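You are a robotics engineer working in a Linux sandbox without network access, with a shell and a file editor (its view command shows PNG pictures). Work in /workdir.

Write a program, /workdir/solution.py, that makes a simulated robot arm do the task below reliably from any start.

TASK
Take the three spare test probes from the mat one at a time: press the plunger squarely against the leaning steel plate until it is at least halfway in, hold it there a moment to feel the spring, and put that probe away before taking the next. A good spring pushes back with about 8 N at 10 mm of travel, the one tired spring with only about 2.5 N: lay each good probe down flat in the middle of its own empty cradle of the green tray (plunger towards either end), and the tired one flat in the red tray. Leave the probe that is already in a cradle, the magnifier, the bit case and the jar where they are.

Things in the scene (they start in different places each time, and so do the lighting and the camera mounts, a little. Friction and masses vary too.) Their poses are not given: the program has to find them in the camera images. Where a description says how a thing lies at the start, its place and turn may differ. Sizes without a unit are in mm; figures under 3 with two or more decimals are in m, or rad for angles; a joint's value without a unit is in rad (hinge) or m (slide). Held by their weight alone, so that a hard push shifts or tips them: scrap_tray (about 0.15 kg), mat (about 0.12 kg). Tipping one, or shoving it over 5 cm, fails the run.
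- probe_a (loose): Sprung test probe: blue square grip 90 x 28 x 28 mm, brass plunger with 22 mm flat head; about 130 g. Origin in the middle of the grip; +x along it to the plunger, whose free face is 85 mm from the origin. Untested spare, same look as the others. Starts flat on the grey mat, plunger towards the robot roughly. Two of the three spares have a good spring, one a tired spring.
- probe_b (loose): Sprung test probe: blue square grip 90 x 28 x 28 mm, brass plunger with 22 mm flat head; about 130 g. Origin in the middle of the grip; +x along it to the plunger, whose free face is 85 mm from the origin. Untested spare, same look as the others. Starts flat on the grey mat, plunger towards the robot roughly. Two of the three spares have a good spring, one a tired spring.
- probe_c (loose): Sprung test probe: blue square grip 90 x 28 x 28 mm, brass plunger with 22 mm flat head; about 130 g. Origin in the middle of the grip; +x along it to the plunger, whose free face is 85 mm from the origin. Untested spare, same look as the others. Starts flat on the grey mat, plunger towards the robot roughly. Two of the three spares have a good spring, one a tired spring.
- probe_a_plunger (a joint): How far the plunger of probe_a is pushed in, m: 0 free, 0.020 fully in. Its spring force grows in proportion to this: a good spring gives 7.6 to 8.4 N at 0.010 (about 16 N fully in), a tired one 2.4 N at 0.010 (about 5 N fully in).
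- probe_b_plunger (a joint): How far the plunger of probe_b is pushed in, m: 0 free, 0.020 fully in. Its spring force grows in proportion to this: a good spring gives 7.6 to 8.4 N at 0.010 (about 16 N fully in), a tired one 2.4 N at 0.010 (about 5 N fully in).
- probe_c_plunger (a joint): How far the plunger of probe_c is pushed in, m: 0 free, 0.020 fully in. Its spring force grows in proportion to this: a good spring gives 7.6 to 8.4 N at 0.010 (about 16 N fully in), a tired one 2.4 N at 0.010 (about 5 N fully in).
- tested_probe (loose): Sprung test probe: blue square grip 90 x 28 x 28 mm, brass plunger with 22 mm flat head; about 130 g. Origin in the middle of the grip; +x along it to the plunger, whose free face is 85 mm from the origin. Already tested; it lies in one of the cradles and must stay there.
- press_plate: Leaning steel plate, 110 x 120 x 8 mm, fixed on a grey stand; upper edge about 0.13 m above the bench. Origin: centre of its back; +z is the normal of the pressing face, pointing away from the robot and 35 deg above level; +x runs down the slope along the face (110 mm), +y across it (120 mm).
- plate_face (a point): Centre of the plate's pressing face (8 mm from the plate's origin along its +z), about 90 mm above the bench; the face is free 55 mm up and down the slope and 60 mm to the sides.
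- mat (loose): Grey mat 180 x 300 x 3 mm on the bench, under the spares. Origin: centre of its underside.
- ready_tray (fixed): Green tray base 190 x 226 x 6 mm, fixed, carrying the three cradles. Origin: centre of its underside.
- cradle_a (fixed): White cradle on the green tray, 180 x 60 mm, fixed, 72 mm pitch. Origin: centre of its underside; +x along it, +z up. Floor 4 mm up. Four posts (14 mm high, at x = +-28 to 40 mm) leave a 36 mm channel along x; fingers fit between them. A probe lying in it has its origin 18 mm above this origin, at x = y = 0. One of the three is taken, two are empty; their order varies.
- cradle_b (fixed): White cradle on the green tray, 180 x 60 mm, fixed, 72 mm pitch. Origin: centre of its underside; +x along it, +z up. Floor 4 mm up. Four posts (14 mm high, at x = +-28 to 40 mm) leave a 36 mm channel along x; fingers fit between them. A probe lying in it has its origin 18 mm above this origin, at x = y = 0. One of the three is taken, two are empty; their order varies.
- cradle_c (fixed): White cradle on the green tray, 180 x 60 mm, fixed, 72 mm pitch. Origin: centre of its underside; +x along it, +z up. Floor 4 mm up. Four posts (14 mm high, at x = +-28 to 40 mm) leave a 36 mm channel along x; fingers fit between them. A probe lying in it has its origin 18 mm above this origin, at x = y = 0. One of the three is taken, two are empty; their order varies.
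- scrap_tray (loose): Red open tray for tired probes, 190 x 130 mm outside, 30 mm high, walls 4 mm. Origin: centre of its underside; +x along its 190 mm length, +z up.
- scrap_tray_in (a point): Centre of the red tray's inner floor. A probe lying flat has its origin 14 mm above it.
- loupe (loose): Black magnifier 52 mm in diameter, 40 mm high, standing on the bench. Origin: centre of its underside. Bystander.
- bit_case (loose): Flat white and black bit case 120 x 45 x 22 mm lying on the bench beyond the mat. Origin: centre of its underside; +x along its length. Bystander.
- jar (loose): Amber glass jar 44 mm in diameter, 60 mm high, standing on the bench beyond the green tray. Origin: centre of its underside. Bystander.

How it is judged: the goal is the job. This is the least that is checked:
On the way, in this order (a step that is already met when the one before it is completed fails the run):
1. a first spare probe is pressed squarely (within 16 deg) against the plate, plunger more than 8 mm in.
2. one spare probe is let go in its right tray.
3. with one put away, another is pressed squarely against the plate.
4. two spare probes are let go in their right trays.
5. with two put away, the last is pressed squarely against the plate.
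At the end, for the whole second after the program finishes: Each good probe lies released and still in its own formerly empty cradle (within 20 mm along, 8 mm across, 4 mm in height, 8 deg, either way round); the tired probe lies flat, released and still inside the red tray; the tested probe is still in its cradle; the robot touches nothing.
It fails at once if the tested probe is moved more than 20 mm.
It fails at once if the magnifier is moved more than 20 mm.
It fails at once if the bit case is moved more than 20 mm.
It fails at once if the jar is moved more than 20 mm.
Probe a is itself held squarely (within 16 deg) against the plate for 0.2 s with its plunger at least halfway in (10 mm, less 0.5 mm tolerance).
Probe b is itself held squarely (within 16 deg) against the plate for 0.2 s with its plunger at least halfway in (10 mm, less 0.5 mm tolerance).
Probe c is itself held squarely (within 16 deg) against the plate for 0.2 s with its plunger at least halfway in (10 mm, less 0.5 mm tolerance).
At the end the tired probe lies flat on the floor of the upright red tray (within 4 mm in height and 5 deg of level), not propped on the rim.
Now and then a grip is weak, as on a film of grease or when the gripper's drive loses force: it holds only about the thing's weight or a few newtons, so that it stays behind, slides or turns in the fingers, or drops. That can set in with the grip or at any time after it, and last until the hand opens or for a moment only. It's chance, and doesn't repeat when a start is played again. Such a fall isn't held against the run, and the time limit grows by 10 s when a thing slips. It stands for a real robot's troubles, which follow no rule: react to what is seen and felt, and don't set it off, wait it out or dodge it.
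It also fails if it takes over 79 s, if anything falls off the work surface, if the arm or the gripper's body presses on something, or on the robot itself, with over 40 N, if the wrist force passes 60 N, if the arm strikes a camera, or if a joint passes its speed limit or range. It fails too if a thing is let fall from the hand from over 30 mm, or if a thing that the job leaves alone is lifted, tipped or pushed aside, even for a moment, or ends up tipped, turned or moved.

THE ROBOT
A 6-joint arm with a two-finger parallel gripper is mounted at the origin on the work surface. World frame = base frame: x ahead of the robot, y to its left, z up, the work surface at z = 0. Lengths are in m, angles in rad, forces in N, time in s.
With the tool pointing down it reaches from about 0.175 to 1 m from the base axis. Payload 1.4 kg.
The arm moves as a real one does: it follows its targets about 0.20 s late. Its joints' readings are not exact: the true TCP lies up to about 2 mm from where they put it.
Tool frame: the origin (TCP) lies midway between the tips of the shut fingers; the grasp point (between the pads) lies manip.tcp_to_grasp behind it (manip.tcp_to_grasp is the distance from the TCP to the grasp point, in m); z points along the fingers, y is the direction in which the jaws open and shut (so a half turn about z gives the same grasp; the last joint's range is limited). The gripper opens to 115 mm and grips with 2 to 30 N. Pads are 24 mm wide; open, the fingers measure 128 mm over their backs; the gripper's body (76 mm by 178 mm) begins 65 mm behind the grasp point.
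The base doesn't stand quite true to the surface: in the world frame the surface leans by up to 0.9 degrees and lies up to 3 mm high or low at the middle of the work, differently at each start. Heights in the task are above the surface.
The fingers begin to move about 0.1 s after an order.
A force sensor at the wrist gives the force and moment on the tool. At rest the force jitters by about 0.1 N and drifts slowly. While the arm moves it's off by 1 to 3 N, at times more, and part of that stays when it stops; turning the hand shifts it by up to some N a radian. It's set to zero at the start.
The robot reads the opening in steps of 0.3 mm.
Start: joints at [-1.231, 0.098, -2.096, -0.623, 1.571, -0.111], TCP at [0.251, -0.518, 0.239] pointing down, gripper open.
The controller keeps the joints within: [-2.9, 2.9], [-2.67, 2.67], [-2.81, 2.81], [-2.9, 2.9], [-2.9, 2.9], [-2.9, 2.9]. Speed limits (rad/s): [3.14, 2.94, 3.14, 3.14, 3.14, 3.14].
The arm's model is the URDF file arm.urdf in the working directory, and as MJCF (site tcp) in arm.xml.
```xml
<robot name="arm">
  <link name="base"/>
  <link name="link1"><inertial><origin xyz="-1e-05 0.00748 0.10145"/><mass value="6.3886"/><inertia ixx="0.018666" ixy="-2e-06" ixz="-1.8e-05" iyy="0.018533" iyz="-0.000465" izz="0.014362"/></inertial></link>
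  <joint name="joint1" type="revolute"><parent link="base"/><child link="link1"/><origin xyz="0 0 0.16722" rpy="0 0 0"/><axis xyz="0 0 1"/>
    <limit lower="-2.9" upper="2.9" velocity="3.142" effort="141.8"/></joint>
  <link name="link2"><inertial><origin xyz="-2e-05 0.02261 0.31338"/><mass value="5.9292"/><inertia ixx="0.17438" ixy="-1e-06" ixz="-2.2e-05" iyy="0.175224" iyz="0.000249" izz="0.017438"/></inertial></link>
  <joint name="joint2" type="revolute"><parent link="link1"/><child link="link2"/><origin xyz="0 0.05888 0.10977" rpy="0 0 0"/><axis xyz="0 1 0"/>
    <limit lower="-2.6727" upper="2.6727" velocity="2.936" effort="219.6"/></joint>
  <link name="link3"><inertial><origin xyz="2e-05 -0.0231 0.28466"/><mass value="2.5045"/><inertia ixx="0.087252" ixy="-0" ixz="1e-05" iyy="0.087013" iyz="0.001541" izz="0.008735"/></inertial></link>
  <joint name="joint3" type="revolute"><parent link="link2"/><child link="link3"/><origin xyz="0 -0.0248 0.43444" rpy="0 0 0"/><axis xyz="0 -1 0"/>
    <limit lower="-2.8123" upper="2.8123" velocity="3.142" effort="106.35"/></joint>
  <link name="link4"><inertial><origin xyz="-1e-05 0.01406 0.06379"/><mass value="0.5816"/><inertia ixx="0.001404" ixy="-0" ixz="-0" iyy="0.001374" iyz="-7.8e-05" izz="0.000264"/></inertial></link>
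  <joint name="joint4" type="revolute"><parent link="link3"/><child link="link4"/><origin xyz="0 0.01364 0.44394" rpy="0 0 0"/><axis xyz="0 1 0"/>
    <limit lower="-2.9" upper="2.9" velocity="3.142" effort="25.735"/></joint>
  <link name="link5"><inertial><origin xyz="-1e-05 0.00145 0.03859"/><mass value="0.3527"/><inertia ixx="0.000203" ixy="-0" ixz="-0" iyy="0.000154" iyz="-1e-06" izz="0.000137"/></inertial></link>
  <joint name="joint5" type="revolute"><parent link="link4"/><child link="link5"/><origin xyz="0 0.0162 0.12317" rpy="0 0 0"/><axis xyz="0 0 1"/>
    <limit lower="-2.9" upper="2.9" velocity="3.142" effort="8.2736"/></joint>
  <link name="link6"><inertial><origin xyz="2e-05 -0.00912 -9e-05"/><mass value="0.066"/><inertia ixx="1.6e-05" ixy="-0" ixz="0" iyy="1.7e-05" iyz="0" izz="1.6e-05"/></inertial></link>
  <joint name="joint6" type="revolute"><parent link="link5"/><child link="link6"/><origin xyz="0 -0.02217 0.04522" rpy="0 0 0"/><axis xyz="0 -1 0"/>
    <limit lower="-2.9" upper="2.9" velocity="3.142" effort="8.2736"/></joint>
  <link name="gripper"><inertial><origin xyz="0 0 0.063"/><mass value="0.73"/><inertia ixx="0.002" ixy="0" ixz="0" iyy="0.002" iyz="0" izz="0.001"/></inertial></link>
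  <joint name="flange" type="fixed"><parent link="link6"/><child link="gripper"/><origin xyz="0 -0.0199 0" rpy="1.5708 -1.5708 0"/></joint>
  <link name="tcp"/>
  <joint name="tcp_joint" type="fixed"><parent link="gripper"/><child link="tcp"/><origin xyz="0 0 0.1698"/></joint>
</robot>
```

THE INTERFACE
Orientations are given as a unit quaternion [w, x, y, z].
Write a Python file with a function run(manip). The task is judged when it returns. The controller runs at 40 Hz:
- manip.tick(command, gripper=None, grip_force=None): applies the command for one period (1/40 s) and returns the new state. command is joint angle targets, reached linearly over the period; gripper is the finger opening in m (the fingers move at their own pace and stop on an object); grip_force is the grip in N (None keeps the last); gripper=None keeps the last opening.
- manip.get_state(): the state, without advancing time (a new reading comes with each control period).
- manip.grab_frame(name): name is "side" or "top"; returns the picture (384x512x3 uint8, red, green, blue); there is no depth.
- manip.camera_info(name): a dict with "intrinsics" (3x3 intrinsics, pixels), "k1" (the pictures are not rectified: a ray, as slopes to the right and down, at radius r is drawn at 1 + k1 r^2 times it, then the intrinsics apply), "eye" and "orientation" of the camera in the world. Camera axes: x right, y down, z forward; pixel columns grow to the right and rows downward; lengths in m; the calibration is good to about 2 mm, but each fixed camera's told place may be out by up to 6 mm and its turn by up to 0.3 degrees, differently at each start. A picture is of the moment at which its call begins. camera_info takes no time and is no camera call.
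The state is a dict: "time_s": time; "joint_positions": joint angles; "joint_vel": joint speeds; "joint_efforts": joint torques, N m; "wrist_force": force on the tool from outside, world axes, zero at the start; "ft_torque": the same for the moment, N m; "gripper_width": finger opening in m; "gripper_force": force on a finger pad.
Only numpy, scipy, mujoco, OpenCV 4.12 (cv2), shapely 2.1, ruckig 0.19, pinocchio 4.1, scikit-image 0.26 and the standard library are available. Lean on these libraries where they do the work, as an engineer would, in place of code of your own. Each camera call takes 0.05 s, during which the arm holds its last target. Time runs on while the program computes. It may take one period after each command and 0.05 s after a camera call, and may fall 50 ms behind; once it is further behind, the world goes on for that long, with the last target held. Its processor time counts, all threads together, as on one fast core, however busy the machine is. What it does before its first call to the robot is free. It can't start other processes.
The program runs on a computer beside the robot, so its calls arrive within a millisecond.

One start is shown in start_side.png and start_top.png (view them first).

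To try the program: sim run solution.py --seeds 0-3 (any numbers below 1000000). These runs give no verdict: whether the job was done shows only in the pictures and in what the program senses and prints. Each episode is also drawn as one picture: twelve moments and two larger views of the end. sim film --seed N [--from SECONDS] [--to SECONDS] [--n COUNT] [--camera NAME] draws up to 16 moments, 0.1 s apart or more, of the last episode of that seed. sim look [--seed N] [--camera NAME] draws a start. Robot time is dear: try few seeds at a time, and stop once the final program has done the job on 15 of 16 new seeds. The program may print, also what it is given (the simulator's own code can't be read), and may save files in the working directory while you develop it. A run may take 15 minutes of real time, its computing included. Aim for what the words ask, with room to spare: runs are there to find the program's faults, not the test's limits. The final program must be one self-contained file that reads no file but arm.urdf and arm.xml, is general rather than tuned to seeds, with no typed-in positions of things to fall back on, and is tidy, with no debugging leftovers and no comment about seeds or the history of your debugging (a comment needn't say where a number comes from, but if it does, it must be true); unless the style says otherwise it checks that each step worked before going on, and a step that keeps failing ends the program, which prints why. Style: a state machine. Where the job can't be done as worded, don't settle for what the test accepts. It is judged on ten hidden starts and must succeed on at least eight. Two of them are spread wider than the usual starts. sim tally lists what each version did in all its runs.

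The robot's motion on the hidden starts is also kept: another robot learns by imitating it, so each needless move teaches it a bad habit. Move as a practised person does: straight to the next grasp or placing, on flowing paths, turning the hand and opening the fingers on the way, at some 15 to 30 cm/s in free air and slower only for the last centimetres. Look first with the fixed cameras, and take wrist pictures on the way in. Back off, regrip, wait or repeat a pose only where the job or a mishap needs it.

View /workdir/start_side.png

View /workdir/start_top.png

```bash
cd /workdir; ls -la; cat arm.xml; sim --help; sim run --help; sim look --help; sim film --help; nproc; python3 --version
```

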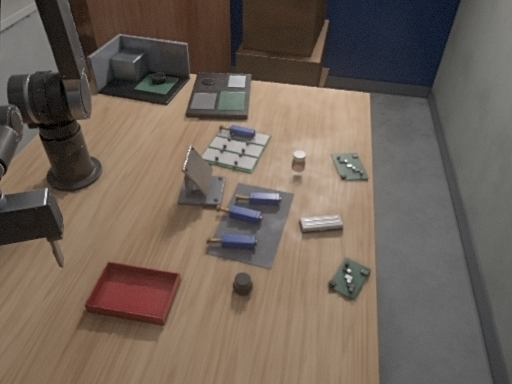

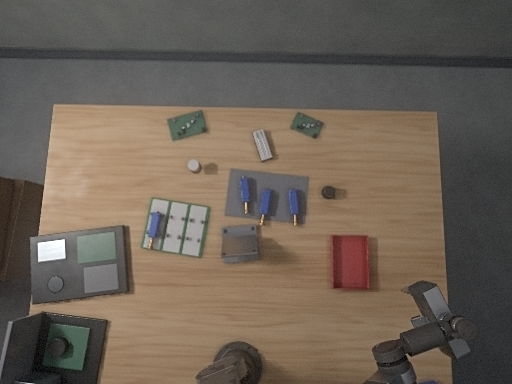

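```text
total 524
drwxr-xr-x  3 agent agent   4096 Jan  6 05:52 .
drwxr-xr-x 23 root  root    4096 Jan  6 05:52 ..
-rw-r--r--  1 agent agent   3050 Jan  1  1970 arm.urdf
-rw-r--r--  1 agent agent   2087 Jan  1  1970 arm.xml
drwxr-xr-x  2 agent agent   4096 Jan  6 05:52 pics
-rw-r--r--  1 agent agent 252636 Jan  1  1970 start_side.png
-rw-r--r--  1 agent agent 259775 Jan  1  1970 start_top.png
<mujoco model="arm">
  <compiler angle="radian" eulerseq="XYZ"/>
  <worldbody>
    <body name="link1" pos="0 0 0.16722" euler="0 0 0">
      <joint name="joint1" axis="0 0 1" range="-2.9 2.9" armature="4.1"/>
      <inertial pos="-1e-05 0.00748 0.10145" mass="6.3886" fullinertia="0.018666 0.018533 0.014362 -2e-06 -1.8e-05 -0.000465"/>
      <body name="link2" pos="0 0.05888 0.10977" euler="0 0 0">
        <joint name="joint2" axis="0 1 0" range="-2.6727 2.6727" armature="10.9"/>
        <inertial pos="-2e-05 0.02261 0.31338" mass="5.9292" fullinertia="0.17438 0.175224 0.017438 -1e-06 -2.2e-05 0.000249"/>
        <body name="link3" pos="0 -0.0248 0.43444" euler="0 0 0">
          <joint name="joint3" axis="0 -1 0" range="-2.8123 2.8123" armature="3.72"/>
          <inertial pos="2e-05 -0.0231 0.28466" mass="2.5045" fullinertia="0.087252 0.087013 0.008735 -0 1e-05 0.001541"/>
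          <body name="link4" pos="0 0.01364 0.44394" euler="0 0 0">
            <joint name="joint4" axis="0 1 0" range="-2.9 2.9" armature="0.237"/>
            <inertial pos="-1e-05 0.01406 0.06379" mass="0.5816" fullinertia="0.001404 0.001374 0.000264 -0 -0 -7.8e-05"/>
            <body name="link5" pos="0 0.0162 0.12317" euler="0 0 0">
              <joint name="joint5" axis="0 0 1" range="-2.9 2.9" armature="0.0234"/>
              <inertial pos="-1e-05 0.00145 0.03859" mass="0.3527" fullinertia="0.000203 0.000154 0.000137 -0 -0 -1e-06"/>
              <body name="link6" pos="0 -0.02217 0.04522" euler="0 0 0">
                <joint name="joint6" axis="0 -1 0" range="-2.9 2.9" armature="0.0195"/>
                <inertial pos="2e-05 -0.00912 -9e-05" mass="0.066" fullinertia="1.6e-05 1.7e-05 1.6e-05 -0 0 0"/>
                <body name="gripper" pos="0 -0.0199 0" euler="1.5708 -1.5708 0">
                  <inertial pos="0 0 0.063" mass="0.73" diaginertia="0.002 0.002 0.001"/>
                  <site name="tcp" pos="0 0 0.1698"/>
                </body>
              </body>
            </body>
          </body>
        </body>
      </body>
    </body>
  </worldbody>
</mujoco>usage: sim [-h] {run,look,film,tally} ...

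positional arguments:
  {run,look,film,tally}

options:
  -h, --help            show this help message and exit
usage: sim run [-h] [--seeds SEEDS] [--film] program

positional arguments:
  program

options:
  -h, --help     show this help message and exit
  --seeds SEEDS
  --film
usage: sim look [-h] [--seed SEED] [--camera CAMERA]

options:
  -h, --help       show this help message and exit
  --seed SEED
  --camera CAMERA
usage: sim film [-h] [--seed SEED] [--from START] [--to STOP] [--n N]
                [--camera CAMERA]

options:
  -h, --help       show this help message and exit
  --seed SEED
  --from START
  --to STOP
  --n N
  --camera CAMERA
4
Python 3.13.15
```

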